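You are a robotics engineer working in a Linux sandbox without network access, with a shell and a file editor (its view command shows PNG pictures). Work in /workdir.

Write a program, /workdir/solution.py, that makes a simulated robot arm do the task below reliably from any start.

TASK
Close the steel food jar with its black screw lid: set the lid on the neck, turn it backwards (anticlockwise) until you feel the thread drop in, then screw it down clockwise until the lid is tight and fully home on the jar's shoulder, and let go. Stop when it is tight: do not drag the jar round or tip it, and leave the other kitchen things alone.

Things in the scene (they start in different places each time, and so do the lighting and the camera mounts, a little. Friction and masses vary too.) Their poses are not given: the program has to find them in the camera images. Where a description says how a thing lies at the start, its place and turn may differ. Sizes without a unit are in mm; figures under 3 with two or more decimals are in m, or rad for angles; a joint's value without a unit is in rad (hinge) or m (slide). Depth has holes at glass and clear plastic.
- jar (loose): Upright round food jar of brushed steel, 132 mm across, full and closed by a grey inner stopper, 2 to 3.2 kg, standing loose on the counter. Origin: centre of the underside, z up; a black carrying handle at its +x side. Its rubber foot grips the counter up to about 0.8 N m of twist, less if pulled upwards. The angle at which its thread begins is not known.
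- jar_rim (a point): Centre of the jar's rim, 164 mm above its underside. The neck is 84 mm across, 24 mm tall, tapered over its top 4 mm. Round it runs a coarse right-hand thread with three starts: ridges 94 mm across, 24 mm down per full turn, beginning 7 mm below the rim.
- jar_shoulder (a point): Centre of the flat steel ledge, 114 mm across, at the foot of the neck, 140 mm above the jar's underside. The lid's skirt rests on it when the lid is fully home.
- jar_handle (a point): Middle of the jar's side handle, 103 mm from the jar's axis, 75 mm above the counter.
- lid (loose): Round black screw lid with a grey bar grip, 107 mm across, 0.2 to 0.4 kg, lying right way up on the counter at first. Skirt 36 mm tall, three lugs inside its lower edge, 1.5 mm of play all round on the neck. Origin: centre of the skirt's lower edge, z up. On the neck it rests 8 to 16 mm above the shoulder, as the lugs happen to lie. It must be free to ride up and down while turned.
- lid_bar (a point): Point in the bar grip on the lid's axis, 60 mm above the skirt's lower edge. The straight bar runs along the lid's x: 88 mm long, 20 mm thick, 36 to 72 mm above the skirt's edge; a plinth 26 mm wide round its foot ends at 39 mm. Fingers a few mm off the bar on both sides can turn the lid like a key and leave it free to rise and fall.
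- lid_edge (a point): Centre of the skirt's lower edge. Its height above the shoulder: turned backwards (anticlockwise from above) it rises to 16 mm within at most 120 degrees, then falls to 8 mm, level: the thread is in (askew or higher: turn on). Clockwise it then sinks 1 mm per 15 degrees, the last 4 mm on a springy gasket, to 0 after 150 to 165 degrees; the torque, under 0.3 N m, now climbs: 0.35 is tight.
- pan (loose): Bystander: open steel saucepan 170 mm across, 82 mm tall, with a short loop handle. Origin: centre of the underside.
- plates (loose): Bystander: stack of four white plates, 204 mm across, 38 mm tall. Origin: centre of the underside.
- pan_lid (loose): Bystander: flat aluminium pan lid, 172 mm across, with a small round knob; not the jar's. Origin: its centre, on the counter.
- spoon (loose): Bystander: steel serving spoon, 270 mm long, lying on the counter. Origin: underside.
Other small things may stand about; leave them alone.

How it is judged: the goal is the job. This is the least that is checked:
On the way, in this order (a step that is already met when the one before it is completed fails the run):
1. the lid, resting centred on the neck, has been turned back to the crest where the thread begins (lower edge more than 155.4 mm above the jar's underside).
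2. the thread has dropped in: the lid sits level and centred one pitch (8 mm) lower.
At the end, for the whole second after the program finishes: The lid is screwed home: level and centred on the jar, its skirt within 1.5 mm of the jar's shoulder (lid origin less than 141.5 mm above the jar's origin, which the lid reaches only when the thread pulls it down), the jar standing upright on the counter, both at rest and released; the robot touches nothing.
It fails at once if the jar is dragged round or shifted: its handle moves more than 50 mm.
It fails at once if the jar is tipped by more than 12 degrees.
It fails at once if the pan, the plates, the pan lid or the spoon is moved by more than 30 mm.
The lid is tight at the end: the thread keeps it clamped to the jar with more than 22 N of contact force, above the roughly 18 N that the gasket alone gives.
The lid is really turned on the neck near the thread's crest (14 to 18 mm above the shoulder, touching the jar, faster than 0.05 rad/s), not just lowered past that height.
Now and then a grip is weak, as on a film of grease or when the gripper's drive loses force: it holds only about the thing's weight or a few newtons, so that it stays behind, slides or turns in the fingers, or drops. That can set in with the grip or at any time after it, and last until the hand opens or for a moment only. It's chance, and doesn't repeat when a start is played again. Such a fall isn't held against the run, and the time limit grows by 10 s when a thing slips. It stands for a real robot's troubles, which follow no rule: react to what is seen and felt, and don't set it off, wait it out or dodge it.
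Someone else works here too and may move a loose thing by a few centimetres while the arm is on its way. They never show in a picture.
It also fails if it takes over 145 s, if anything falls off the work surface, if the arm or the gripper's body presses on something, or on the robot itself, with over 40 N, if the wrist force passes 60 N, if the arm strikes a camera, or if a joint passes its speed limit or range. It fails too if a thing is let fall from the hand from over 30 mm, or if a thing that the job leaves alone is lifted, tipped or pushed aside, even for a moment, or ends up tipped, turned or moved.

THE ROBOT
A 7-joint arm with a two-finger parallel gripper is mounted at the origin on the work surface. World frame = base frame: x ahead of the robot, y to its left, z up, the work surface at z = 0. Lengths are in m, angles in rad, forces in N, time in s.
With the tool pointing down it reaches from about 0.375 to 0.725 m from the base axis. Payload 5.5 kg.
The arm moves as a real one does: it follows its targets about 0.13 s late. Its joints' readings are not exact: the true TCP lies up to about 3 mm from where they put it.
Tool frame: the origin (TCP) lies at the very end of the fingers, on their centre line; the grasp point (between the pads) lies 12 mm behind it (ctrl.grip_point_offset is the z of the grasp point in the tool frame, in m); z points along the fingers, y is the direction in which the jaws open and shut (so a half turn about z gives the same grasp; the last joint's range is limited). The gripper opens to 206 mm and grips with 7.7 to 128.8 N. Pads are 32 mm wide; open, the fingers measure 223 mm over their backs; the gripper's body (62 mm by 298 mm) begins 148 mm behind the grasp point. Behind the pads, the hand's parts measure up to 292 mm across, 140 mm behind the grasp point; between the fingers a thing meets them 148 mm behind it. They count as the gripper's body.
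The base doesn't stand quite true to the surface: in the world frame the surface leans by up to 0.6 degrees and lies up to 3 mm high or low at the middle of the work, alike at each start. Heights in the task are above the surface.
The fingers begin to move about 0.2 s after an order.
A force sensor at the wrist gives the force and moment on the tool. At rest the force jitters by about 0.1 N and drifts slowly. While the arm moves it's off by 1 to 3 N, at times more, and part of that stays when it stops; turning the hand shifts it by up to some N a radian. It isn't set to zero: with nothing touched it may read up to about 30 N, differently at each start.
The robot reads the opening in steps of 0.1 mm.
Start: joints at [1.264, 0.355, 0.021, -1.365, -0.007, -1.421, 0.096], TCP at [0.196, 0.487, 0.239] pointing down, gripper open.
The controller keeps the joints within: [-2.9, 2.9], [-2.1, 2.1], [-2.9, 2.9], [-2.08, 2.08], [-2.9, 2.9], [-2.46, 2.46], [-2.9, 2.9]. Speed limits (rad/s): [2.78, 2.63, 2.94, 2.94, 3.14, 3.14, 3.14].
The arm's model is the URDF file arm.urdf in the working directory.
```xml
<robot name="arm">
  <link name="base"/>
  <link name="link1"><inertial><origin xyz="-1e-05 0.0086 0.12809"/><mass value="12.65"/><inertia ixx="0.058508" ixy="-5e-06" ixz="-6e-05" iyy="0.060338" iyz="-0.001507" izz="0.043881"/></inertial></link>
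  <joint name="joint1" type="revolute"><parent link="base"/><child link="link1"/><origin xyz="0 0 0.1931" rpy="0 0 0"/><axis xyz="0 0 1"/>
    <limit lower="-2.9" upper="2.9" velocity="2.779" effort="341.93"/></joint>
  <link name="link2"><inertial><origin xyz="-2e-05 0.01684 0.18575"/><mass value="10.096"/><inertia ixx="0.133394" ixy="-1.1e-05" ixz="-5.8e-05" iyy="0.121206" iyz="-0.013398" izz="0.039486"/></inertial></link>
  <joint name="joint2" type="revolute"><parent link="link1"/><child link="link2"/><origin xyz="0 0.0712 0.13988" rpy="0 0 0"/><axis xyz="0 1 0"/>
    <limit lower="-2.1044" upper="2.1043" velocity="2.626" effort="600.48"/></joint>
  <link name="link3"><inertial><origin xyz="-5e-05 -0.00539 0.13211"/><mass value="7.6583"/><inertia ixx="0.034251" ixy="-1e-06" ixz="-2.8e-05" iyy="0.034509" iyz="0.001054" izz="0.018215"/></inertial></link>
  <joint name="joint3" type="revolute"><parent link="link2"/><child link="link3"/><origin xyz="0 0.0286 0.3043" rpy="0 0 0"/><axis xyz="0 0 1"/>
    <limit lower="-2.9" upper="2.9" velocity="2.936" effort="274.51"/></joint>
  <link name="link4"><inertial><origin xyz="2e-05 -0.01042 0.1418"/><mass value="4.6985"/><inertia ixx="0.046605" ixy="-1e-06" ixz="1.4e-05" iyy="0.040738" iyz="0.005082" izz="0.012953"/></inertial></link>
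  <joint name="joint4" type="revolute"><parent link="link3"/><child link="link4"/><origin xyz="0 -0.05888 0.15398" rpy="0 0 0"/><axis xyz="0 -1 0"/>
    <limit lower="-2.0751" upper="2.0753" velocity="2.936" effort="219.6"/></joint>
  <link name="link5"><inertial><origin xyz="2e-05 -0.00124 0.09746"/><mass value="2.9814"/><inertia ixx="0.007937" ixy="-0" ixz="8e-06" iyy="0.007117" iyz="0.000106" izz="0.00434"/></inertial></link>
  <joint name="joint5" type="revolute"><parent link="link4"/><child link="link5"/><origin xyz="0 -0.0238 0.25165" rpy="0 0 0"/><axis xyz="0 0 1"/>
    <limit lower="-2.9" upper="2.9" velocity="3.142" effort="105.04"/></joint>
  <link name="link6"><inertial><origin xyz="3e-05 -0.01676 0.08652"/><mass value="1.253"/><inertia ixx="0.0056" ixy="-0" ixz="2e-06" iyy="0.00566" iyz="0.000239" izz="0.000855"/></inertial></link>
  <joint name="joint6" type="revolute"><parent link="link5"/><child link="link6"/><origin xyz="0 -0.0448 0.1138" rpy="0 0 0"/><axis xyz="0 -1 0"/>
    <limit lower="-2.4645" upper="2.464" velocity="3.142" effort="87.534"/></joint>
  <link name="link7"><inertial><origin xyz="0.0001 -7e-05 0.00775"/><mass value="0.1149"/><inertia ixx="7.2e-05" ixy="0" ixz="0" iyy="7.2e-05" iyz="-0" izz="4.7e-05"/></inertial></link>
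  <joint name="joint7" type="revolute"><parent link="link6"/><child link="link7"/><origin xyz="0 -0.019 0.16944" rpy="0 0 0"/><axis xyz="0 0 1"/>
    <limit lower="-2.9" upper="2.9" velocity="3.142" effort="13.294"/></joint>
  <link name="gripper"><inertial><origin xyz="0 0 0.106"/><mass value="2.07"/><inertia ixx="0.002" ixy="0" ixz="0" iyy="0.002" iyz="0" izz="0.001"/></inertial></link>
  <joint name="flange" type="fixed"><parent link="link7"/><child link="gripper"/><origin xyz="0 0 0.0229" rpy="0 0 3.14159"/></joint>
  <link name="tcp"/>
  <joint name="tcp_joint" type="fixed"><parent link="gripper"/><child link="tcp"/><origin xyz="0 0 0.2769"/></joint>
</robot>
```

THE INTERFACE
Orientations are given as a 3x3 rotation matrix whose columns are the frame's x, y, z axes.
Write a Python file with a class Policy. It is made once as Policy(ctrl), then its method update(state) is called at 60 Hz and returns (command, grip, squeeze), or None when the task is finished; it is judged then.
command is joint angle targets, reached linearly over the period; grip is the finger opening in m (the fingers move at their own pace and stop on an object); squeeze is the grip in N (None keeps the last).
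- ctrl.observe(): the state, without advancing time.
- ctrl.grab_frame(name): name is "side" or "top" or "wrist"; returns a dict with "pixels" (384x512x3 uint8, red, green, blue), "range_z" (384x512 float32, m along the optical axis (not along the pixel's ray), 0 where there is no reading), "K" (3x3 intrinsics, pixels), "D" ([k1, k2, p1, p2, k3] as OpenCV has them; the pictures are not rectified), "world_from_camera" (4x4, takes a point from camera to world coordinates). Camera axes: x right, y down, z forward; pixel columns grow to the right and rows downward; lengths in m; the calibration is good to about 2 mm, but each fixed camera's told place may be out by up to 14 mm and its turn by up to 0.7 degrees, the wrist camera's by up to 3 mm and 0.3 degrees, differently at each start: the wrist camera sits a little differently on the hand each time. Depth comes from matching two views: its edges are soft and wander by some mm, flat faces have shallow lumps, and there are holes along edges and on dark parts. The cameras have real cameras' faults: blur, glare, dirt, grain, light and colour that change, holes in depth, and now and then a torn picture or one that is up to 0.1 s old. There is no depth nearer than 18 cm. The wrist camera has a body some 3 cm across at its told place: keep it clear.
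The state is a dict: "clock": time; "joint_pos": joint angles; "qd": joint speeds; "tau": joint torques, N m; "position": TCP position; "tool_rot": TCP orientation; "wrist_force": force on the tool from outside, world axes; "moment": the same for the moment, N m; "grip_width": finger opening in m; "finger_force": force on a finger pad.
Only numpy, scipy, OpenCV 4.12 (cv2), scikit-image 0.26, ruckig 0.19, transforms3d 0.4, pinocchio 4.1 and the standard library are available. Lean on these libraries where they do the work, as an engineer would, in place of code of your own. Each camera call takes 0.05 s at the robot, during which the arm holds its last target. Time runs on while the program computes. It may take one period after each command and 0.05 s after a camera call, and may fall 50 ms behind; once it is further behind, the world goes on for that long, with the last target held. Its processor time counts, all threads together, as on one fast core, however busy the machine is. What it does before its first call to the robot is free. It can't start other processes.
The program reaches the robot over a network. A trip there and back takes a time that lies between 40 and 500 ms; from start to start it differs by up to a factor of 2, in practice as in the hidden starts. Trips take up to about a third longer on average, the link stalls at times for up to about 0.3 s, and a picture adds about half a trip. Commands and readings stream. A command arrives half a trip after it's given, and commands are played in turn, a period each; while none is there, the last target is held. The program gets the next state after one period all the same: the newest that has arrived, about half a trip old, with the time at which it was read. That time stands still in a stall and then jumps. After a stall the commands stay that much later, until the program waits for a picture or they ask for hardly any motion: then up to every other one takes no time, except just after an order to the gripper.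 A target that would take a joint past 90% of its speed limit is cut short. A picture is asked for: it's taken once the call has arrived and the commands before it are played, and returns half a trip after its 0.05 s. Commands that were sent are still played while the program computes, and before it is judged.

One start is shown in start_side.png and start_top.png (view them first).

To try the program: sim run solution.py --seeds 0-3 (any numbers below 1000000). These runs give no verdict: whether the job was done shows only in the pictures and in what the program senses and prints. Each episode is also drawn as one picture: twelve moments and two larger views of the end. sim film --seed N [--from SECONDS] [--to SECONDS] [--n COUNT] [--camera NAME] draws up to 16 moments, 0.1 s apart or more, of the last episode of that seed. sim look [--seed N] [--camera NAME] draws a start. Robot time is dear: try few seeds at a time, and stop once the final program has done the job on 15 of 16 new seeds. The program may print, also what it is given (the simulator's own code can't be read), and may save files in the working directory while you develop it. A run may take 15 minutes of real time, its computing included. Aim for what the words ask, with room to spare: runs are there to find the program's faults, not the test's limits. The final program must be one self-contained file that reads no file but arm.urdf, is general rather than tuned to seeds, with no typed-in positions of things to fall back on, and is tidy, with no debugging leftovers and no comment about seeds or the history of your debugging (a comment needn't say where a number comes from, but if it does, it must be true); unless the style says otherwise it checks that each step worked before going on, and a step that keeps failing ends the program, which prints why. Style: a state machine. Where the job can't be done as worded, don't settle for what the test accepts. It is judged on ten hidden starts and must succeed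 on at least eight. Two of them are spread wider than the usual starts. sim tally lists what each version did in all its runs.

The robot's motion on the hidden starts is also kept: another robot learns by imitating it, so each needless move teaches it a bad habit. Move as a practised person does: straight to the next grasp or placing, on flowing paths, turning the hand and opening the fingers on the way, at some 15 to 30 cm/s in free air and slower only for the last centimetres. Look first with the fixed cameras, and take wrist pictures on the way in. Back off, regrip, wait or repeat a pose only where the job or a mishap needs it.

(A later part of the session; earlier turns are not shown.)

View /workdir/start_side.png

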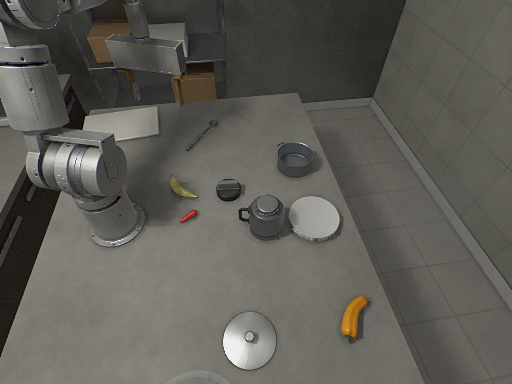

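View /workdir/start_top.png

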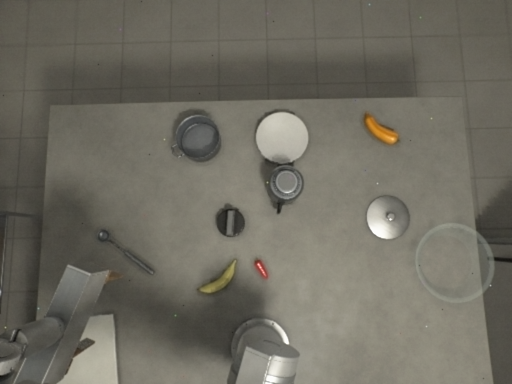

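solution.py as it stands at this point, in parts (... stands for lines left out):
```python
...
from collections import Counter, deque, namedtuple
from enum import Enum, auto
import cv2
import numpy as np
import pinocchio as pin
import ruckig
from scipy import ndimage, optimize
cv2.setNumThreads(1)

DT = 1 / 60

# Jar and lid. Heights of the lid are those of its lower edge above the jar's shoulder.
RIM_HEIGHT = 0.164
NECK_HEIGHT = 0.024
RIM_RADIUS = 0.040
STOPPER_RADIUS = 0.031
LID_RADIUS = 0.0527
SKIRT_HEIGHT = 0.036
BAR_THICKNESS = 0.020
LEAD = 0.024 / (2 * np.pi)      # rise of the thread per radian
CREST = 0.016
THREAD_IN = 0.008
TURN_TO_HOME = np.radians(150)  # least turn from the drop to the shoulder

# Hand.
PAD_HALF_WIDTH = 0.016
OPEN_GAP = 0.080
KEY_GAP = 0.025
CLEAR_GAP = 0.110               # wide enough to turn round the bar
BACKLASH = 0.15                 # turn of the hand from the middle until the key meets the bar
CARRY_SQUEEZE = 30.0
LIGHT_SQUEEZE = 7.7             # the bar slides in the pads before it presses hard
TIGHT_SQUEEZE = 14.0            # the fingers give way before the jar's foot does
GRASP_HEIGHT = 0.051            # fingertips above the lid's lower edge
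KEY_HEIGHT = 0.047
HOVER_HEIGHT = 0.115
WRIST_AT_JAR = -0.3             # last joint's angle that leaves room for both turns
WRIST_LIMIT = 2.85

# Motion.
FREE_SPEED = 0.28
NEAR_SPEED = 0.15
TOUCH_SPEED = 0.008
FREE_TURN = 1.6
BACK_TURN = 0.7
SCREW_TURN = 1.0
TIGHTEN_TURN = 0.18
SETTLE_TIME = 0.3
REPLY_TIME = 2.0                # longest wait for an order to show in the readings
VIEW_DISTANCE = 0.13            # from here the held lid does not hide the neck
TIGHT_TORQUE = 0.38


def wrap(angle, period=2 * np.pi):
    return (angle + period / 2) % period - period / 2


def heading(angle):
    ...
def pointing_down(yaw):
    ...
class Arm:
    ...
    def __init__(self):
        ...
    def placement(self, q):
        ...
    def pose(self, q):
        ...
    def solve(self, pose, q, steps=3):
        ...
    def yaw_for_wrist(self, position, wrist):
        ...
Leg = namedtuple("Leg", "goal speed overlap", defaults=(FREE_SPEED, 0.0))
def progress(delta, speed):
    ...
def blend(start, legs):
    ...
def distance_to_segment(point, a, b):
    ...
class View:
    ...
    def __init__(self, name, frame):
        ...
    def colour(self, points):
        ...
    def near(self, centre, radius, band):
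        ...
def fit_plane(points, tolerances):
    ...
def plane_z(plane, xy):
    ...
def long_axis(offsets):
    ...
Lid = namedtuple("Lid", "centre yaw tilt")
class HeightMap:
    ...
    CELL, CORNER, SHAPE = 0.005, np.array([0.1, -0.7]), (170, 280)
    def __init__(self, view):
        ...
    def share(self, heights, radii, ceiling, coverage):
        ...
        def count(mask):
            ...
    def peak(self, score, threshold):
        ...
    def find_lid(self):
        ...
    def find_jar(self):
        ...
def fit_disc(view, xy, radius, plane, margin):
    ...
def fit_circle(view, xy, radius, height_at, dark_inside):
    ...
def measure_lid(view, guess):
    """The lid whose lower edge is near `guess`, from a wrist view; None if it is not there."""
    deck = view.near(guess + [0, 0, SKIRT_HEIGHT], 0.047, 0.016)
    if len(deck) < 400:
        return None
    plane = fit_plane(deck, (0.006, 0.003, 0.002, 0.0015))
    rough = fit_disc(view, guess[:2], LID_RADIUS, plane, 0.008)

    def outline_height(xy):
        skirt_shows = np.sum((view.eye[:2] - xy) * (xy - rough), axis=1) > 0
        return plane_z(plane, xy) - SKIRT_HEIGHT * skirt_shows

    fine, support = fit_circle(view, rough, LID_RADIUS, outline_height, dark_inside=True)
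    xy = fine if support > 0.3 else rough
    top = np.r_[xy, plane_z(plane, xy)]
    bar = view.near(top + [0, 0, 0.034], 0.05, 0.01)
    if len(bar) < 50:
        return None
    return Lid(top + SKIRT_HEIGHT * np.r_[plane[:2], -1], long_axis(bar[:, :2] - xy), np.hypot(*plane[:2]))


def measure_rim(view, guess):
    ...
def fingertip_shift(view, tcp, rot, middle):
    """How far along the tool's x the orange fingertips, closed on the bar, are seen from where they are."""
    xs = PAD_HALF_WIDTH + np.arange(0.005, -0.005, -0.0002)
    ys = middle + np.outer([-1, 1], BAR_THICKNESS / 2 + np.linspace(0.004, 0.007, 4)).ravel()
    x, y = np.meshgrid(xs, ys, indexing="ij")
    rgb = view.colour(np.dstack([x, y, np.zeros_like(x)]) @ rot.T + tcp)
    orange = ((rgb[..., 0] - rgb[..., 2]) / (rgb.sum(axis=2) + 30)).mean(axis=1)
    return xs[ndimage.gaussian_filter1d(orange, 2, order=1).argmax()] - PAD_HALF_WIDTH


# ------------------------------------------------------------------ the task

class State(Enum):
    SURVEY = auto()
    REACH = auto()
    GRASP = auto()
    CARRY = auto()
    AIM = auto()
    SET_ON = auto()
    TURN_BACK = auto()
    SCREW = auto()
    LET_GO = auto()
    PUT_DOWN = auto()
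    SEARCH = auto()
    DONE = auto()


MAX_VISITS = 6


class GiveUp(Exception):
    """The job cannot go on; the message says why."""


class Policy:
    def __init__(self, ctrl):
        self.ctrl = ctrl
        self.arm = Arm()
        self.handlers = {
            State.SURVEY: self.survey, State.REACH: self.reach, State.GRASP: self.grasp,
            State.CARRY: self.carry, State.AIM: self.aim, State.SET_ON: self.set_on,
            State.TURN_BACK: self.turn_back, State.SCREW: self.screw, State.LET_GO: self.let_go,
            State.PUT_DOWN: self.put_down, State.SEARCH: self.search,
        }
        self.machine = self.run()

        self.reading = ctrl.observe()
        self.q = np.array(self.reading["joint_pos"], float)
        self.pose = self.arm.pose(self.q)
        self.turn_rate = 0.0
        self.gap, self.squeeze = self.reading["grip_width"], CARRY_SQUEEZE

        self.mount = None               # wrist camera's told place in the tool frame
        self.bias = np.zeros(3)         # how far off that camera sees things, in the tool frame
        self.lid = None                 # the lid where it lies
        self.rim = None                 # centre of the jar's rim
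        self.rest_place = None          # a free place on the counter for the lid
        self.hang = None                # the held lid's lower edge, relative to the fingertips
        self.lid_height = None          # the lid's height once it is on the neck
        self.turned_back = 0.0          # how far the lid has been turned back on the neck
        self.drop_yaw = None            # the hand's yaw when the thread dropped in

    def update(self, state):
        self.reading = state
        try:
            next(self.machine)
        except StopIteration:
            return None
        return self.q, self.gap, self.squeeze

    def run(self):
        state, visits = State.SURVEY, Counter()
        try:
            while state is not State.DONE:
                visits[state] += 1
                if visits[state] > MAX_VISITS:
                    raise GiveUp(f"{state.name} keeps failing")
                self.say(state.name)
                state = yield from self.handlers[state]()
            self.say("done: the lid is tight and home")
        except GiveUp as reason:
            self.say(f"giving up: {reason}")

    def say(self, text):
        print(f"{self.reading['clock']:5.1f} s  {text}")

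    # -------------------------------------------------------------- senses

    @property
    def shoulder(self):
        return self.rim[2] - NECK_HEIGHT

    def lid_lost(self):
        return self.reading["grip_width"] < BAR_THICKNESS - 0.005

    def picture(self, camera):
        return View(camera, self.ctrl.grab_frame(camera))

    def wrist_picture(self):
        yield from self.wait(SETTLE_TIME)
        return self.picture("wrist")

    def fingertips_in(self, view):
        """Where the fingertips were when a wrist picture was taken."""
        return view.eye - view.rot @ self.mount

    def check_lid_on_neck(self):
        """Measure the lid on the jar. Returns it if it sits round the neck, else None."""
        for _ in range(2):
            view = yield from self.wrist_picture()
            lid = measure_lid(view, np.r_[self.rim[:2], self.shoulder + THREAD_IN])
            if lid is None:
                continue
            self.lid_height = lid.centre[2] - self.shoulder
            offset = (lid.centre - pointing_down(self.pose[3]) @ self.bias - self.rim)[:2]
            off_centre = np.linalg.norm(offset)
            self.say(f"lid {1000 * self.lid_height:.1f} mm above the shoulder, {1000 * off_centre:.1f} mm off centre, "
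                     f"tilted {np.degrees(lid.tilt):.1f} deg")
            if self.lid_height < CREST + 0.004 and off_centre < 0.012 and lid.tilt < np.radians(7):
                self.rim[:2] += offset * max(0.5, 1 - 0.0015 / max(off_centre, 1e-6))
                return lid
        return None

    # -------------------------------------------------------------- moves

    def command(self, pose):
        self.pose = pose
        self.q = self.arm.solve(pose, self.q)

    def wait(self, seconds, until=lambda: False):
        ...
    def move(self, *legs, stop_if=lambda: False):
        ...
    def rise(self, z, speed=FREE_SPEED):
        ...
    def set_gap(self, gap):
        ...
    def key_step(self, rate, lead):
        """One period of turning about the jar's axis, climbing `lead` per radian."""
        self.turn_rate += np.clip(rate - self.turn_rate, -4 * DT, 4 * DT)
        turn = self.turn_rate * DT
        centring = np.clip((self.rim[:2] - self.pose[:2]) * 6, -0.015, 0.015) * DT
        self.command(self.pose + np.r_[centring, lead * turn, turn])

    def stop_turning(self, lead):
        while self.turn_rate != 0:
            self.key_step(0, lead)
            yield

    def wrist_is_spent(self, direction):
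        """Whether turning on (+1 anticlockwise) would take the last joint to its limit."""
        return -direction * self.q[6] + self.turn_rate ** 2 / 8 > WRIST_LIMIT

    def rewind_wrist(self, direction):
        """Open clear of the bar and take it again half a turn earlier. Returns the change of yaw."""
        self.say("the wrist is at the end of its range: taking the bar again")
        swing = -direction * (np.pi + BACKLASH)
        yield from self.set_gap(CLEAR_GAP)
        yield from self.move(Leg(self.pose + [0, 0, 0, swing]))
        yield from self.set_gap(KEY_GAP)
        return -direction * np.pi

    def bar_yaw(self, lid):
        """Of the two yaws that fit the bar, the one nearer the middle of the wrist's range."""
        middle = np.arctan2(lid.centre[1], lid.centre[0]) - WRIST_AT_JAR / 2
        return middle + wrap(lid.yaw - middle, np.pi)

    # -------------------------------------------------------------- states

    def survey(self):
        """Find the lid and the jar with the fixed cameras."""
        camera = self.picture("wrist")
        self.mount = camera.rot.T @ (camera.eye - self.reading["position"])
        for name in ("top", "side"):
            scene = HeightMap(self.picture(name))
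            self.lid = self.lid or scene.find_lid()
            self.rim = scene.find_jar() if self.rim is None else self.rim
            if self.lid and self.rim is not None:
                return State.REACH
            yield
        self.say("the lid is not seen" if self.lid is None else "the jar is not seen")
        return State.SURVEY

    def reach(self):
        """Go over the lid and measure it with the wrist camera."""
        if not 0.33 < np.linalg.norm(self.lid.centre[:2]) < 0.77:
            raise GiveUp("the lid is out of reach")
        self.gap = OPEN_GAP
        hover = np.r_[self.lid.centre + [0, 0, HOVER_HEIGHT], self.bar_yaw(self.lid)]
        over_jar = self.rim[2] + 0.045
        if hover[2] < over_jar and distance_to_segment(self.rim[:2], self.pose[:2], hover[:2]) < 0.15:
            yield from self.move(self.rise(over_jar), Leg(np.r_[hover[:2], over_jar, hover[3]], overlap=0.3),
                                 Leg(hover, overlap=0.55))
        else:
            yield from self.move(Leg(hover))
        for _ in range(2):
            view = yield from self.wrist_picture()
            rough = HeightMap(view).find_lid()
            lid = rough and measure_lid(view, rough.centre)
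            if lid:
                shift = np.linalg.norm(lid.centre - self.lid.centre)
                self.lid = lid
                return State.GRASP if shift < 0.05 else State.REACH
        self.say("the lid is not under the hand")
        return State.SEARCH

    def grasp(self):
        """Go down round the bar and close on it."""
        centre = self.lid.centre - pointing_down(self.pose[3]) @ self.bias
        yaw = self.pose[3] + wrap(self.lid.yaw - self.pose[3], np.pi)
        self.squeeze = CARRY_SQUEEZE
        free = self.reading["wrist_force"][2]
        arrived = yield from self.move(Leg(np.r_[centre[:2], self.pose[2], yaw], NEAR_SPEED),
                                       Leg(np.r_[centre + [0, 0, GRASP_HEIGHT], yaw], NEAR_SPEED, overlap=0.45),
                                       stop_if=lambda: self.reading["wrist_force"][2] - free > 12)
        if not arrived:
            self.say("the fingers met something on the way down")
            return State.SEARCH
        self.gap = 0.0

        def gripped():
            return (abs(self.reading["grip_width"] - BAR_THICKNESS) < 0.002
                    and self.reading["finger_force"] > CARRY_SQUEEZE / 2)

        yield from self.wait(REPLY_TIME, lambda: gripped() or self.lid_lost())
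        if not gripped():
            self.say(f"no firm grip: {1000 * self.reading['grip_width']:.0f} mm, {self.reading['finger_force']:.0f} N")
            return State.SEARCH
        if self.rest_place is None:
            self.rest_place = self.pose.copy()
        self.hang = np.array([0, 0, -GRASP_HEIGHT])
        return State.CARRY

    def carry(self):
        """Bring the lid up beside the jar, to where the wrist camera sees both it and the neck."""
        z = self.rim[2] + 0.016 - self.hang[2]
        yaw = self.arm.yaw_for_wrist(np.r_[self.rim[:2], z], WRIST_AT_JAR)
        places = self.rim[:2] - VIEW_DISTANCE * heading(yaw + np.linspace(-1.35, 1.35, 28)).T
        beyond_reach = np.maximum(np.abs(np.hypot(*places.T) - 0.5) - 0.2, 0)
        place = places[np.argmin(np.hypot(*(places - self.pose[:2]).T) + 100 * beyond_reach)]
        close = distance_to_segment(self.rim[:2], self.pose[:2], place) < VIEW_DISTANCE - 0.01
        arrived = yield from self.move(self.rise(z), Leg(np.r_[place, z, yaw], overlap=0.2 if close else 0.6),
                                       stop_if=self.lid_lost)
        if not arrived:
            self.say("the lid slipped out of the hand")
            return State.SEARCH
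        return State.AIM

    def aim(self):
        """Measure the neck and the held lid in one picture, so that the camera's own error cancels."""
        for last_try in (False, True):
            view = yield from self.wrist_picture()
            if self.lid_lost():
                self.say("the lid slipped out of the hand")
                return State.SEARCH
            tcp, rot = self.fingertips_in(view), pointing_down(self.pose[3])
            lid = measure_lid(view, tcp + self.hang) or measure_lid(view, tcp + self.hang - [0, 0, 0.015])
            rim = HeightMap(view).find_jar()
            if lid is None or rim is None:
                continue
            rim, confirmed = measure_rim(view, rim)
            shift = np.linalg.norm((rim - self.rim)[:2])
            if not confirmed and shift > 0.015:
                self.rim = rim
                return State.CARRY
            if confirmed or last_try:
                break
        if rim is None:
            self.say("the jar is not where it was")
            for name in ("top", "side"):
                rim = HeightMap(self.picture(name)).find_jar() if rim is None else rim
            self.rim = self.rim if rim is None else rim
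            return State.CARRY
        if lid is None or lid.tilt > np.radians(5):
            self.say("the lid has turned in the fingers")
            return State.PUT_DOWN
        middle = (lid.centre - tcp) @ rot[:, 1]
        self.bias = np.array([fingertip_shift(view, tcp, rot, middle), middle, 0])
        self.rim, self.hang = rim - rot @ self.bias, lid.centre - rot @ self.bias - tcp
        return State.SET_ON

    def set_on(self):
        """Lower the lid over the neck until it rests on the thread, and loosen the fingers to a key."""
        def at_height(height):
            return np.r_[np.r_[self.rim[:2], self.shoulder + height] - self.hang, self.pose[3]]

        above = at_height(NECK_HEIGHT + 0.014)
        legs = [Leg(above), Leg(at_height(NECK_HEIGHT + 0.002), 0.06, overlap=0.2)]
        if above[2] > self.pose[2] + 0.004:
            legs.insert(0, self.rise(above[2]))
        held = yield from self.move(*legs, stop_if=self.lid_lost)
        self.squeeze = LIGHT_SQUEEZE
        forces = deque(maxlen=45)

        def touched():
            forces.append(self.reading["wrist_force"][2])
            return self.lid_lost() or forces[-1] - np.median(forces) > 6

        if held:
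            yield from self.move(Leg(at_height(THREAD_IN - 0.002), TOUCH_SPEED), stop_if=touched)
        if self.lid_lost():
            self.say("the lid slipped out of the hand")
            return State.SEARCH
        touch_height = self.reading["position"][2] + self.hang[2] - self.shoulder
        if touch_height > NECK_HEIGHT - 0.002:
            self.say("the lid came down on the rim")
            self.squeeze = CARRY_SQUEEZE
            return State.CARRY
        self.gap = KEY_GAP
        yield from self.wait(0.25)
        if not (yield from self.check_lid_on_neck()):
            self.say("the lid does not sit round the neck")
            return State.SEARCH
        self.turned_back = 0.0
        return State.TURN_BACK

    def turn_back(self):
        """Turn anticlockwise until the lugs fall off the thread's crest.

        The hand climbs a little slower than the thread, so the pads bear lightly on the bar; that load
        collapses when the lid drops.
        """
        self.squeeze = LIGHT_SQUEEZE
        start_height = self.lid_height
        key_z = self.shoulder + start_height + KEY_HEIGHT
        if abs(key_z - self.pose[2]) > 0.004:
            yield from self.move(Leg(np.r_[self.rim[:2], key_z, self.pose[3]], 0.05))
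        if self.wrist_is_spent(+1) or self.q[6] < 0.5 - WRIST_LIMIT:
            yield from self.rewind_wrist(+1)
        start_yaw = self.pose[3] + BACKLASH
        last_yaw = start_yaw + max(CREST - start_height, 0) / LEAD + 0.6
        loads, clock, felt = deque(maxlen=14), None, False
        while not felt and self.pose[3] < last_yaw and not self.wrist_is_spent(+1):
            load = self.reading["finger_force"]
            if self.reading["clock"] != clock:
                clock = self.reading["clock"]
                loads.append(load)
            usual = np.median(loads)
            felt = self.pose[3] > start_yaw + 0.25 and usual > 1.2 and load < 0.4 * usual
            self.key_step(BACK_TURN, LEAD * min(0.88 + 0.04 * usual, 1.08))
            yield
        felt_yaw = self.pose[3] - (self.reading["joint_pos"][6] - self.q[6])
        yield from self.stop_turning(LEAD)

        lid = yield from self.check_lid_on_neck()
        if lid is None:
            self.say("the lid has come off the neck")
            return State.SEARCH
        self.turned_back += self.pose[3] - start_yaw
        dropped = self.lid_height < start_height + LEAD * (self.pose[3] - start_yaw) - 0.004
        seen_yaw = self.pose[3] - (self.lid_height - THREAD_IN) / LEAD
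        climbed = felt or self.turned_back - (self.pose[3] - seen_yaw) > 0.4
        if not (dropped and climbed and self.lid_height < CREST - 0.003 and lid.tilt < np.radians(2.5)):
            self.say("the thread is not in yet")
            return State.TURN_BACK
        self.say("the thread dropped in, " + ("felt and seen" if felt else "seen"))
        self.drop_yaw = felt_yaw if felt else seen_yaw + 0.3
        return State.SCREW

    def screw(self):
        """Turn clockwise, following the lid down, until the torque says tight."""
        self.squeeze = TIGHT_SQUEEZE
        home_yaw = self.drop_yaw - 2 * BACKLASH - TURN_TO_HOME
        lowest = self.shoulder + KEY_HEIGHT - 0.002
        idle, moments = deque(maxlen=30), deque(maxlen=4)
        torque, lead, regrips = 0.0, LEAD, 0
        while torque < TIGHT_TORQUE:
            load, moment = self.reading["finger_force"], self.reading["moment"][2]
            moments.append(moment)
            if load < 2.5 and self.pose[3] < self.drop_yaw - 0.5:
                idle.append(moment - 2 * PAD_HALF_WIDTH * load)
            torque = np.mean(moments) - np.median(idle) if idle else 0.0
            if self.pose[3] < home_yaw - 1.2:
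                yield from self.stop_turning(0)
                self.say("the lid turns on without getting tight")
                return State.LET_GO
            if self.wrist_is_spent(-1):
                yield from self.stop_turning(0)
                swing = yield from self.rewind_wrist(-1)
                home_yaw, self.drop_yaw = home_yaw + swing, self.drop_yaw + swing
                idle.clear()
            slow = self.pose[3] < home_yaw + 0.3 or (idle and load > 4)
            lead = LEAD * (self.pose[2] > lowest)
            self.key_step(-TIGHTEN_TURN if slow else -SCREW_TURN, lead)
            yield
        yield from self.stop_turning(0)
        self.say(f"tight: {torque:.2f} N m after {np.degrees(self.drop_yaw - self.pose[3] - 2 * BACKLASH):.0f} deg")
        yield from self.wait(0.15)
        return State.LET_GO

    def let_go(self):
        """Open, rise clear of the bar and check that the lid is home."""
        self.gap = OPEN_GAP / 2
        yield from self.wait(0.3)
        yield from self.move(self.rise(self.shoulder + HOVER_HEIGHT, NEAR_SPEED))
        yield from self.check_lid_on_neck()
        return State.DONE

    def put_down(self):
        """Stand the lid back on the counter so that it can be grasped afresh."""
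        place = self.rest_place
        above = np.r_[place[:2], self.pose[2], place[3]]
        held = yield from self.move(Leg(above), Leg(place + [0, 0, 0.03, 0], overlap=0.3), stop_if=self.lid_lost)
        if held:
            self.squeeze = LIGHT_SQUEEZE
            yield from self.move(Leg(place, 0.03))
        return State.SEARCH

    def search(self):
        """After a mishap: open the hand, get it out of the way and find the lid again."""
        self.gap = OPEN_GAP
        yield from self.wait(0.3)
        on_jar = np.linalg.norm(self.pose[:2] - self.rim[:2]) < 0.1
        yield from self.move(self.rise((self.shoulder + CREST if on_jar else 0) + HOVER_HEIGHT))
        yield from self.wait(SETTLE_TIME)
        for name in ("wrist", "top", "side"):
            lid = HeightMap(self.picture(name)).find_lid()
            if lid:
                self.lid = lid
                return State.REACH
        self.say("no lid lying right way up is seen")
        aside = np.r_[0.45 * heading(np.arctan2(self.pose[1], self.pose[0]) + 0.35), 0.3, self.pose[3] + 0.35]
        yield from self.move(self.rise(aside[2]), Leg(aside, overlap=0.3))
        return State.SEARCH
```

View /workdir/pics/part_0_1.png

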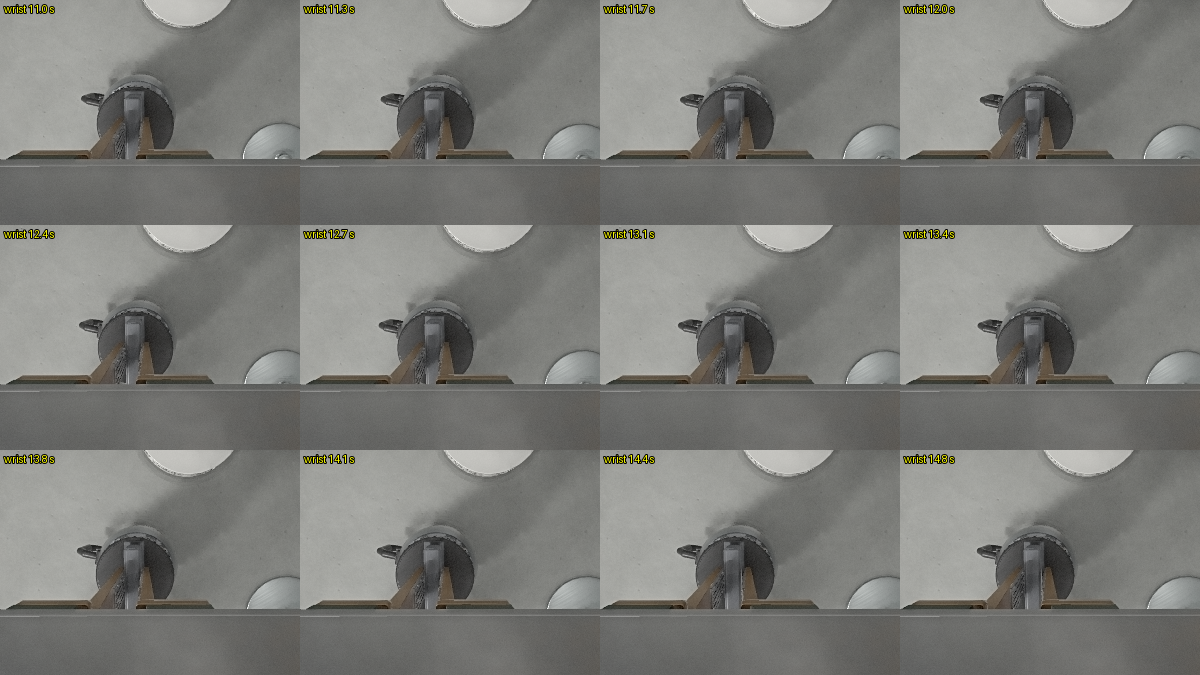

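```bash
cd /workdir; cat > dev/t8.py <<'E'
import pickle,numpy as np,sys
np.set_printoptions(precision=1,suppress=True,linewidth=220)
for f in sys.argv[1:]:
    fr,log=pickle.load(open(f,'rb'));L=[l for l in log if l[0]=='TURN_BACK'];print(f)
    print(np.array([l[1]['finger_force'] for l in L[30:]]))
E
python dev/t8.py data/g_*
```

```text
data/g_481_587.pkl
[0.  0.  0.  0.  0.  0.  0.  0.  0.  0.  0.  0.  0.  0.  0.  0.  0.  0.  0.  0.  0.  1.2 1.3 1.6 2.  2.3 2.7 2.9 2.9 3.4 3.8 4.3 4.8 5.  5.1 5.  5.  4.9 4.9 4.9 4.9 4.9 4.9 4.9 5.1 5.4 5.6 5.6 5.7 5.8 5.9 6.  5.9 6.1
 6.3 6.4 6.3 6.5 6.6 6.6 6.7 6.8 6.8 6.9 7.  7.2 7.1 7.2 7.2 7.4 7.4 7.3 7.4 7.5 7.6 7.6 7.6 7.6 7.6 7.7 7.5 7.6 7.7 7.8 8.1 8.1 8.1 8.1 8.2 8.2 8.3 8.3 8.2 8.3 8.3 8.3 8.2 8.2 8.2 8.3 8.3 8.3 8.4 8.4 8.3 8.3 8.3 8.2
 8.2 8.2 8.2 8.1 7.9 7.5 7.2 6.8 3.  0.7 0.4 0.2 0.  0.  0.  0.  0.  0.  0.  1.3 1.2 1.2 1.2 1.2 2.  2.2 2.4 2.4 2.4 2.3 2.2 2.3 2.4 2.5 2.7 2.8 2.9 3. ]
data/g_501_484.pkl
[0.  0.  0.  0.  0.  0.  0.  0.  0.  0.  0.  0.  0.  0.  0.  0.  0.  0.  0.2 0.9 0.6 0.8 0.6 0.7 0.6 0.7 0.6 0.6 0.6 0.7 0.7 0.7 0.8 0.8 0.8 0.9 1.  1.  1.1 1.1 1.1 1.3 1.3 1.3 1.3 1.3 1.3 1.2 1.2 1.1 0.9 0.2 0.5 0.3
 0.  0.6 0.  0.  0.  0.1 0.6 0.8 0.9 1.  3.  2.2 2.6 2.6 2.6 2.8 2.9 3.  3.1 3.2 3.2 3.3 3.4 3.4 3.5 3.6 3.7]
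data/g_548_427.pkl
[0.  0.  0.  0.  0.  0.  0.  0.  0.  0.  0.  0.  0.  0.  0.6 0.8 0.9 0.7 0.7 0.8 0.7 0.8 0.7 0.8 0.8 0.8 0.8 0.8 0.9 0.9 0.9 1.  1.  1.  1.1 1.1 1.2 1.3 1.4 1.4 1.4 1.4 1.5 1.5 1.6 1.7 1.8 1.8 1.9 2.  2.  2.1 2.1 2.2
 2.2 2.3 2.3 2.4 2.4 2.4 2.5 2.6 2.7 2.7 2.8 2.8 2.9 2.9 3.  3.  3.1 3.1 3.1 3.2 3.3 3.4 3.4 3.4 3.4 3.5 3.5 3.6 3.6 3.8 3.9 3.9 3.9 3.9 4.  4.  4.  4.  3.9 3.9 3.9 3.8 3.7 3.6 3.  2.5 0.4 0.5 0.5 0.1 0.  0.4 0.  0.
 0.  0.  0.  0.4 1.6 0.8 1.2 1.2 1.2 1.2 1.2 1.2 1.2 1.2 1.3 1.3 1.3 1.4 1.4 1.4 1.4 1.4]
```

```bash
cd /workdir; python - <<'E'
s=open('solution.py').read()
def rep(a,b):
    global s
    assert s.count(a)==1,a
    s=s.replace(a,b)
rep('''LIGHT_SQUEEZE = 7.7             # the bar slides in the pads before it presses hard
TIGHT_SQUEEZE = 14.0            # the fingers give way before the jar's foot does
GRASP_HEIGHT = 0.051            # fingertips above the lid's lower edge
KEY_HEIGHT = 0.047
HOVER_HEIGHT = 0.115
''','''LIGHT_SQUEEZE = 7.7             # the pads slide and the fingers give way before the jar does
MAX_KEY_SQUEEZE = 18.0
KEY_LEVER = 0.04                # torque on the bar per newton on a pad, friction included
GRASP_HEIGHT = 0.051            # fingertips above the lid's lower edge
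HOVER_HEIGHT = 0.115
''')
rep('TIGHTEN_TURN = 0.18','TIGHTEN_TURN = 0.15')
rep('TIGHT_TORQUE = 0.38\n','')
rep('''from the drop to the shoulder
''','''from the drop to the shoulder
TIGHT_TORQUE = 0.40
''')
rep('''    deck = view.near(guess + [0, 0, SKIRT_HEIGHT], 0.047, 0.016)
    if len(deck) < 400:
        return None
    plane = fit_plane(deck, (0.006, 0.003, 0.002, 0.0015))
''','''    around = view.near(guess + [0, 0, SKIRT_HEIGHT], 0.047, 0.028)
    outer = around[np.hypot(*(around[:, :2] - guess[:2]).T) > 0.028]
    if len(outer) < 300:
        return None
    deck = around[np.abs(around[:, 2] - np.percentile(outer[:, 2], 50, method="nearest")) < 0.012]
    plane = fit_plane(deck, (0.008, 0.004, 0.002, 0.0015))
''')
i=s.index('        self.turned_back = 0.0          #'); j=s.index('        self.drop_yaw = None')
s=s[:i]+"        self.climb_from = None          # the height from which it has been turned up the thread\n"+s[j:]
i=s.index('    def check_lid_on_neck'); j=s.index('    # -------------------------------------------------------------- moves')
s=s[:i]+'''    def sits_on_neck(self, lid):
        """Whether the lid, as the wrist camera saw it, is down round the neck. If so, it corrects the jar's axis."""
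        offset = (lid.centre - pointing_down(self.pose[3]) @ self.bias - self.rim)[:2]
        off_centre = np.linalg.norm(offset)
        height = lid.centre[2] - self.shoulder
        if off_centre > 0.045:
            return False
        self.say(f"lid {1000 * height:.1f} mm above the shoulder, {1000 * off_centre:.1f} mm off the axis, "
                 f"tilted {np.degrees(lid.tilt):.1f} deg")
        if not (-0.005 < height < CREST + 0.004 and lid.tilt < np.radians(7)):
            return False
        self.rim[:2] += offset * max(0.5, 1 - NECK_PLAY / max(off_centre, 1e-6))
        self.lid_height = height
        return True

    def look_at_neck(self):
        """The lid if it is seen to sit round the neck under the hand, else None."""
        for _ in range(2):
            view = yield from self.wrist_picture()
            lid = measure_lid(view, np.r_[self.rim[:2], self.shoulder + THREAD_IN])
            if lid and self.sits_on_neck(lid):
                return lid
        return None

'''+s[j:]
rep('RIM_RADIUS = 0.040\n','NECK_PLAY = 0.0015\nRIM_RADIUS = 0.040\n')
rep('''    def picture(self, camera):''','''    def prised_open(self):
        """How far the bar has forced the key apart."""
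        return self.reading["grip_width"] - KEY_GAP

    def picture(self, camera):''')
i=s.index('    def rewind_wrist'); j=s.index('    def bar_yaw')
s=s[:i]+'''    def retake_bar(self, swing):
        """Open the key, turn the hand by `swing` and close the key again."""
        yield from self.set_gap(CLEAR_GAP if abs(swing) > 1 else OPEN_GAP)
        yield from self.move(Leg(self.pose + [0, 0, 0, swing]))
        self.squeeze = LIGHT_SQUEEZE
        yield from self.set_gap(KEY_GAP)

    def renew_key(self, direction):
        """Take the bar afresh if the wrist is spent or the fingers have gone weak. Returns the half turns regained."""
        if self.wrist_is_spent(direction, margin=0.05):
            self.say("the wrist is at the end of its range: taking the bar half a turn earlier")
            half_turns = 1
        else:
            self.say("the fingers give way: taking the bar again")
            half_turns = 0
        yield from self.wait(0.4)
        slack = BACKLASH + max(self.prised_open(), 0) / (2 * PAD_HALF_WIDTH)
        yield from self.retake_bar(-direction * (half_turns * np.pi + slack))
        return half_turns

'''+s[j:]
rep('''    def wrist_is_spent(self, direction):''','''    def wrist_is_spent(self, direction, margin=0.0):''')
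rep('self.turn_rate ** 2 / 8 > WRIST_LIMIT','self.turn_rate ** 2 / (2 * KEY_ACCELERATION) + margin > WRIST_LIMIT')
rep('np.clip(rate - self.turn_rate, -4 * DT, 4 * DT)','np.clip(rate - self.turn_rate, -KEY_ACCELERATION * DT, KEY_ACCELERATION * DT)')
rep('SETTLE_TIME = 0.3\n','KEY_ACCELERATION = 4.0\nSETTLE_TIME = 0.3\n')
i=s.index('    def survey(self)'); 
s=s[:i]+'''    def survey(self):
        """Find the lid and the jar with the fixed cameras."""
        for name in ("top", "side"):
            scene = HeightMap(self.picture(name))
            self.lid = self.lid or scene.find_lid()
            self.rim = scene.find_jar() if self.rim is None else self.rim
            if self.lid and self.rim is not None:
                camera = self.picture("wrist")
                self.mount = camera.rot.T @ (camera.eye - self.reading["position"])
                return State.REACH
            yield
        self.say("the lid is not seen" if self.lid is None else "the jar is not seen")
        return State.SURVEY

    def reach(self):
        """Go over the lid and measure it with the wrist camera."""
        if not 0.33 < np.linalg.norm(self.lid.centre[:2]) < 0.77:
            raise GiveUp("the lid is out of reach")
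        self.gap = OPEN_GAP
        hover = np.r_[self.lid.centre + [0, 0, HOVER_HEIGHT], self.bar_yaw(self.lid)]
        over_jar = max(self.rim[2] + 0.05, hover[2])
        if distance_to_segment(self.rim[:2], self.pose[:2], hover[:2]) < 0.15:
            yield from self.move(self.rise(over_jar), Leg(np.r_[hover[:2], over_jar, hover[3]], overlap=0.3),
                                 Leg(hover, overlap=0.55))
        else:
            yield from self.move(Leg(hover))
        for _ in range(2):
            view = yield from self.wrist_picture()
            scene = HeightMap(view)
            rough = scene.find_lid()
            lid = rough and measure_lid(view, rough.centre)
            if lid:
                if self.rest_place is None:
                    self.rim[2] = plane_z(scene.counter, self.rim[:2]) + RIM_HEIGHT
                shift = np.linalg.norm(lid.centre - self.lid.centre)
                self.lid = lid
                return State.GRASP if shift < 0.06 else State.REACH
        self.say("the lid is not under the hand")
        return State.SEARCH

    def grasp(self):
        """Go down round the bar and close on it; only to a key if the lid already sits on the neck."""
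        on_neck = self.sits_on_neck(self.lid)
        yaw = self.pose[3] + wrap(self.lid.yaw - self.pose[3], np.pi)
        centre = self.lid.centre - pointing_down(self.pose[3]) @ self.bias
        free = self.reading["wrist_force"][2]
        arrived = yield from self.move(Leg(np.r_[centre[:2], self.pose[2], yaw], NEAR_SPEED),
                                       Leg(np.r_[centre + [0, 0, GRASP_HEIGHT], yaw], NEAR_SPEED, overlap=0.45),
                                       stop_if=lambda: self.reading["wrist_force"][2] - free > 12)
        if not arrived:
            self.say("the fingers met something on the way down")
            return State.SEARCH
        if on_neck:
            self.squeeze, self.climb_from = LIGHT_SQUEEZE, self.lid_height
            yield from self.set_gap(KEY_GAP)
            return State.TURN_BACK

        def gripped():
            return (abs(self.reading["grip_width"] - BAR_THICKNESS) < 0.002
                    and self.reading["finger_force"] > CARRY_SQUEEZE / 2)

        for _ in range(2):
            self.gap, self.squeeze = 0.0, CARRY_SQUEEZE
            yield from self.wait(REPLY_TIME, lambda: gripped() or self.lid_lost())
            if gripped():
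                self.rest_place = self.pose.copy() if self.rest_place is None else self.rest_place
                self.hang = np.array([0, 0, -GRASP_HEIGHT])
                return State.CARRY
            self.say(f"no firm grip: {1000 * self.reading['grip_width']:.0f} mm, {self.reading['finger_force']:.0f} N")
            if self.lid_lost():
                break
            yield from self.set_gap(OPEN_GAP)
        return State.SEARCH

    def carry(self):
        """Bring the lid up beside the jar, to where the wrist camera sees both it and the neck."""
        self.squeeze = CARRY_SQUEEZE
        z = self.rim[2] + 0.018 - self.hang[2]
        yaw = self.arm.yaw_for_wrist(np.r_[self.rim[:2], z], WRIST_AT_JAR)
        places = self.rim[:2] - VIEW_DISTANCE * heading(yaw + np.linspace(-1.35, 1.35, 28)).T
        beyond_reach = np.maximum(np.abs(np.hypot(*places.T) - 0.5) - 0.2, 0)
        place = places[np.argmin(np.hypot(*(places - self.pose[:2]).T) + 100 * beyond_reach)]
        cramped = (distance_to_segment(self.rim[:2], self.pose[:2], place) < VIEW_DISTANCE + 0.01
                   and np.linalg.norm(self.rim[:2] - self.pose[:2]) < 0.19)
        arrived = yield from self.move(self.rise(z), Leg(np.r_[place, z, yaw], overlap=0.25 if cramped else 0.55),
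                                       stop_if=self.lid_lost)
        return State.AIM if arrived else self.slipped()

    def aim(self):
        """Measure the neck and the held lid in one picture, so that the camera's own error cancels."""
        rot = pointing_down(self.pose[3])
        for _ in range(2):
            view = yield from self.wrist_picture()
            tcp = self.fingertips_in(view)
            lid = measure_lid(view, tcp + self.hang)
            rim, confirmed = HeightMap(view).find_jar(), False
            if rim is not None:
                rim, confirmed = measure_rim(view, rim)
                ahead, aside, _ = (rim - tcp) @ rot
                if not confirmed and (ahead < -0.01 or np.hypot(ahead, aside) < VIEW_DISTANCE - 0.02):
                    self.say("the neck is partly hidden")
                    self.rim = rim
                    return State.CARRY
            if lid and confirmed:
                break
        if lid is None or lid.tilt > np.radians(5):
            yield
            if self.lid_lost():
                return self.slipped()
            self.say("the lid has turned in the fingers")
            return State.PUT_DOWN
        if rim is None:
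            self.say("the jar is not where it was")
            for name in ("top", "side"):
                rim = HeightMap(self.picture(name)).find_jar()
                if rim is not None:
                    self.rim[:2] = rim[:2]
                    break
            return State.CARRY
        middle = (lid.centre - tcp) @ rot[:, 1]
        self.bias = np.array([fingertip_shift(view, tcp, rot, middle), middle, 0])
        self.rim, self.hang = rim - rot @ self.bias, lid.centre - rot @ self.bias - tcp
        return State.SET_ON

    def set_on(self):
        """Lower the lid over the neck until it rests on the thread, and loosen the fingers to a key."""
        def at_height(height):
            return np.r_[np.r_[self.rim[:2], self.shoulder + height] - self.hang, self.pose[3]]

        def lid_height():
            return self.reading["position"][2] + self.hang[2] - self.shoulder

        forces = deque(maxlen=40)

        def touched():
            if self.pose[2] < at_height(NECK_HEIGHT + 0.006)[2] and lid_height() < NECK_HEIGHT + 0.025:
                self.squeeze = LIGHT_SQUEEZE
            forces.append(self.reading["wrist_force"][2])
            near = lid_height() < NECK_HEIGHT + 0.002
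            return self.lid_lost() or forces[-1] - np.median(forces) > (3 if near else 10)

        above = at_height(NECK_HEIGHT + 0.012)
        legs = [self.rise(above[2])] if self.pose[2] < above[2] - 0.002 else []
        yield from self.move(*legs, Leg(above, overlap=0.1), Leg(at_height(NECK_HEIGHT + 0.003), 0.04, overlap=0.15),
                             Leg(at_height(THREAD_IN - 0.001), TOUCH_SPEED, overlap=0.25), stop_if=touched)
        if self.lid_lost():
            return self.slipped()
        if lid_height() > CREST + 0.004 and not (yield from self.look_at_neck()):
            self.say("the lid came down on the rim")
            return State.CARRY
        self.gap = KEY_GAP
        yield from self.wait(0.2)
        if not (yield from self.look_at_neck()):
            self.say("the lid does not sit round the neck")
            return State.SEARCH
        self.climb_from = self.lid_height
        return State.TURN_BACK

    def turn_back(self):
        """Turn anticlockwise until the lugs fall off the thread's crest.

        The hand climbs with the thread, a little slower while the pads are lightly loaded, so that they
        keep bearing on the bar; their load collapses when the lid drops.
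        """
        self.squeeze = LIGHT_SQUEEZE
        start_height = self.lid_height
        key_z = self.shoulder + start_height + GRASP_HEIGHT - 0.003
        if abs(key_z - self.pose[2]) > 0.006:
            yield from self.move(Leg(np.r_[self.rim[:2], key_z, self.pose[3]], 0.05))
        start_yaw = self.pose[3] + BACKLASH
        last_yaw = start_yaw + max(CREST - start_height, 0) / LEAD + 0.7
        loads, clock, felt = deque(maxlen=14), None, False
        while not (felt or self.pose[3] > last_yaw or self.wrist_is_spent(+1) or self.prised_open() > 0.006):
            load = self.reading["finger_force"]
            if self.reading["clock"] != clock and self.prised_open() > -0.002:
                clock = self.reading["clock"]
                loads.append(load)
            usual = np.median(loads) if len(loads) == loads.maxlen else 0.0
            felt = usual > 0.45 and load < 0.3 * usual
            self.key_step(BACK_TURN, LEAD * min(0.9 + 0.05 * usual, 1.2))
            yield
        felt_yaw = self.pose[3] + self.q[6] - self.reading["joint_pos"][6]
        yield from self.stop_turning(LEAD)

        lid = yield from self.look_at_neck()
        if lid is None:
            self.say("the lid has come off the neck")
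            return State.SEARCH
        yield
        turned = self.pose[3] - start_yaw - max(self.prised_open(), 0) / (2 * PAD_HALF_WIDTH)
        dropped = self.lid_height < start_height + LEAD * turned - 0.004
        climbed = felt or self.climb_from < CREST - 0.002
        if dropped and climbed and self.lid_height < CREST - 0.003 and lid.tilt < np.radians(2.5):
            self.say("the thread dropped in, " + ("felt and seen" if felt else "seen"))
            seen_yaw = start_yaw + turned - (self.lid_height - THREAD_IN) / LEAD
            self.drop_yaw = felt_yaw if felt and felt_yaw > seen_yaw - 0.5 else seen_yaw + 0.35
            return State.SCREW
        self.say("the thread is not in yet")
        self.climb_from = min(self.climb_from, self.lid_height)
        if self.wrist_is_spent(+1, margin=0.05) or self.prised_open() > 0.003:
            yield from self.renew_key(+1)
        return State.TURN_BACK

    def screw(self):
        """Turn clockwise, following the lid down, until the torque says tight.

        The torque climbs faster than the link can answer, so the last stretch is slow and the fingers,
        squeezing only as hard as needed, act as a slipping clutch. The sensor's zero wanders as the hand
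        turns; it is taken from the moments while the pads are nearly unloaded.
        """
        lowest = self.shoulder + GRASP_HEIGHT - 0.003
        zeros, moments = deque(maxlen=30), deque(maxlen=3)
        torque = 0.0
        while torque < TIGHT_TORQUE:
            turned = self.drop_yaw - self.pose[3] - 2 * BACKLASH
            if turned > TURN_TO_HOME + 1.3:
                self.say("the lid turns on without getting tight")
                break
            if self.wrist_is_spent(-1) or self.prised_open() > 0.006:
                yield from self.stop_turning(0)
                self.drop_yaw += np.pi * (yield from self.renew_key(-1))
                zeros.clear()
                self.retakes += 1
                if self.retakes > MAX_VISITS:
                    break
            load = self.reading["finger_force"]
            moments.append(self.reading["moment"][2])
            if load < 3.5 and (turned > 0.5 or load == 0):
                zeros.append(moments[-1] - KEY_LEVER * load)
            torque = np.mean(moments) - np.median(zeros) if zeros and load > 4 else 0.0
            if self.prised_open() > 0.0006 and turned > 0.5:
                self.squeeze = min(self.squeeze + 4 * DT, MAX_KEY_SQUEEZE)
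            rate = np.clip(TIGHTEN_TURN + 2.5 * (TURN_TO_HOME - turned), TIGHTEN_TURN, SCREW_TURN)
            self.key_step(-TIGHTEN_TURN if torque > 0.25 else -rate, LEAD * (self.pose[2] > lowest))
            yield
        yield from self.stop_turning(0)
        self.say(f"torque {torque:.2f} N m, {np.degrees(turned):.0f} deg after the drop")
        self.tight = torque >= TIGHT_TORQUE
        return State.LET_GO

    def let_go(self):
        """Open, rise clear of the bar and check that the lid is home."""
        self.gap = 0.05
        yield from self.wait(0.25)
        yield from self.move(self.rise(self.shoulder + HOVER_HEIGHT, NEAR_SPEED))
        lid = yield from self.look_at_neck()
        if lid is None or self.lid_height > 0.003 or lid.tilt > np.radians(2.5):
            self.say("the lid is not home")
            return State.SEARCH
        if not self.tight:
            raise GiveUp("the lid is down, but the torque never reached tight")
        return State.DONE

    def slipped(self):
        self.say("the lid slipped out of the hand")
        return State.SEARCH

'''+s[s.index('    def put_down'):]
rep('''when the thread dropped in
''','''when the thread dropped in
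        self.retakes = 0                # how often the bar was taken again while screwing
        self.tight = False
''')
rep('''    def fingertips_in''','''    def fingertips_in''')
open('solution.py','w').write(s)
E
cat > dev/sum.py <<'E'
import pickle,numpy as np,sys,glob,os
for f in sorted(glob.glob('data/g_*'),key=os.path.getmtime)[-int(sys.argv[1]):]:
    fr,log=pickle.load(open(f,'rb'));tags=[l[0] for l in log]
    if 'LET_GO' not in tags: print(f,'no end');continue
    g=lambda k:np.array([l[1][k] for l in log]);M=g('moment')[:,2];ff=g('finger_force');F=g('wrist_force');w=g('grip_width')
    a=len(tags)-tags[::-1].index('SCREW');k=a+np.argmax(w[a:]>.04);z=M[k:k+6].mean();F0=F[k:k+6].mean(0);p=a-60+np.argmax(M[a-60:k])
    b=[i for i,t in enumerate(tags) if t=='TURN_BACK']
    print(f,'peakM %.2f'%(M[p]-z),'ff %.1f'%ff[p],'F',np.round(F[p]-F0,1),'w %.1f'%(w[a-60:p+1].max()*1e3),'pre %.2f'%(M[a-70:a-60].mean()-z),'back ff %.1f'%ff[b[20:]].max(),'q7 %.2f %.2f'%(g('joint_pos')[:,6].min(),g('joint_pos')[:,6].max()))
E
cat solution.py dev/tail.py > dev/x3.py; sim run dev/x3.py --seeds 3-6; python dev/sum.py 4
```

```text
seed 3: ran (23.78 s, 0.27 s of it while the program computed)
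  peaks (forces smoothed over 0.04 s; joint_speed as a share of its limit): {'wrist_N': 18.02, 'joint_speed': 0.59}; upsets: ['lid was moved 25 mm at 2.4 s']
  printed:
      0.0 s  SURVEY
      0.0 s  REACH
      3.4 s  GRASP
      5.8 s  CARRY
      7.3 s  AIM
      7.5 s  SET_ON
     12.0 s  lid 15.6 mm above the shoulder, 0.4 mm off the axis, tilted 0.8 deg
     12.0 s  TURN_BACK
     14.0 s  lid 9.4 mm above the shoulder, 1.7 mm off the axis, tilted 0.8 deg
     14.6 s  the thread dropped in, felt and seen
     14.6 s  SCREW
     20.3 s  torque 0.40 N m, 166 deg after the drop
     20.3 s  LET_GO
     21.8 s  lid -0.1 mm above the shoulder, 0.8 mm off the axis, tilted 0.6 deg
     21.8 s  done: the lid is tight and home
    log 496_487 bias [0.0006     0.00079465 0.        ] hang [-0.00064726 -0.00012941 -0.05123029]
seed 4: ran (25.61 s, 0.27 s of it while the program computed)
  peaks (forces smoothed over 0.04 s; joint_speed as a share of its limit): {'wrist_N': 15.14, 'joint_speed': 0.32}
  printed:
      0.0 s  SURVEY
      0.0 s  REACH
      4.3 s  GRASP
      6.6 s  CARRY
      8.8 s  AIM
      9.1 s  SET_ON
     12.5 s  lid 14.7 mm above the shoulder, 0.4 mm off the axis, tilted 0.7 deg
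     13.5 s  lid 14.9 mm above the shoulder, 0.4 mm off the axis, tilted 0.9 deg
     13.5 s  TURN_BACK
     16.0 s  lid 8.9 mm above the shoulder, 1.9 mm off the axis, tilted 0.7 deg
     16.5 s  the thread dropped in, felt and seen
     16.5 s  SCREW
     22.2 s  torque 0.41 N m, 166 deg after the drop
     22.2 s  LET_GO
     23.6 s  lid -1.1 mm above the shoulder, 1.0 mm off the axis, tilted 0.7 deg
     23.6 s  done: the lid is tight and home
    log 627_416 bias [0.0008     0.00125295 0.        ] hang [-0.0006105  -0.00053309 -0.05070023]
seed 5: ran (25.11 s, 0.17 s of it while the program computed)
  peaks (forces smoothed over 0.04 s; joint_speed as a share of its limit): {'wrist_N': 15.0, 'joint_speed': 0.36}
  printed:
      0.0 s  SURVEY
      0.0 s  REACH
      3.7 s  GRASP
      6.0 s  CARRY
      8.1 s  AIM
      8.4 s  SET_ON
     13.0 s  lid 13.8 mm above the shoulder, 0.6 mm off the axis, tilted 0.9 deg
     13.0 s  TURN_BACK
     15.6 s  lid 9.2 mm above the shoulder, 0.3 mm off the axis, tilted 1.0 deg
     16.1 s  the thread dropped in, felt and seen
     16.1 s  SCREW
     21.6 s  torque 0.40 N m, 164 deg after the drop
     21.6 s  LET_GO
     23.0 s  lid -0.3 mm above the shoulder, 0.9 mm off the axis, tilted 0.6 deg
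     23.0 s  done: the lid is tight and home
    log 426_561 bias [0.003      0.00259386 0.        ] hang [-0.00355791  0.00066712 -0.05115424]
seed 6: ran (30.34 s, 0.25 s of it while the program computed)
  peaks (forces smoothed over 0.04 s; joint_speed as a share of its limit): {'wrist_N': 15.6, 'joint_speed': 0.38}
  printed:
      0.0 s  SURVEY
      0.0 s  REACH
      4.8 s  GRASP
      7.3 s  CARRY
      9.6 s  AIM
      9.8 s  SET_ON
     15.2 s  lid 8.5 mm above the shoulder, 1.2 mm off the axis, tilted 0.9 deg
     15.2 s  TURN_BACK
     20.1 s  lid 9.5 mm above the shoulder, 0.4 mm off the axis, tilted 0.6 deg
     20.8 s  the thread dropped in, felt and seen
     20.8 s  SCREW
     26.7 s  torque 0.41 N m, 166 deg after the drop
     26.7 s  LET_GO
     28.1 s  lid -1.1 mm above the shoulder, 0.2 mm off the axis, tilted 0.7 deg
     28.1 s  done: the lid is tight and home
    log 503_483 bias [-0.0006     0.0014559  0.       ] hang [ 0.00052843  0.000479   -0.05083347]
seed 3 drawn, picture: /workdir/pics/film_19_3.png
seed 4 drawn, picture: /workdir/pics/film_19_4.png
seed 5 drawn, picture: /workdir/pics/film_19_5.png
seed 6 drawn, picture: /workdir/pics/film_19_6.png
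4 run
data/g_496_487.pkl peakM 0.59 ff 10.9 F [-1.   0.4 11.6] w 27.7 pre 0.09 back ff 8.4 q7 -0.98 2.61
data/g_426_561.pkl peakM 0.55 ff 10.4 F [ 0.3 -0.9  9.2] w 26.9 pre 0.04 back ff 6.0 q7 -1.34 2.22
data/g_627_416.pkl peakM 0.57 ff 10.5 F [-2.1  0.1 11.4] w 27.2 pre 0.10 back ff 3.7 q7 -0.96 2.59
data/g_503_483.pkl peakM 0.60 ff 10.7 F [ 1.8 -5.3 10.6] w 27.8 pre 0.10 back ff 7.7 q7 -2.81 1.00
```

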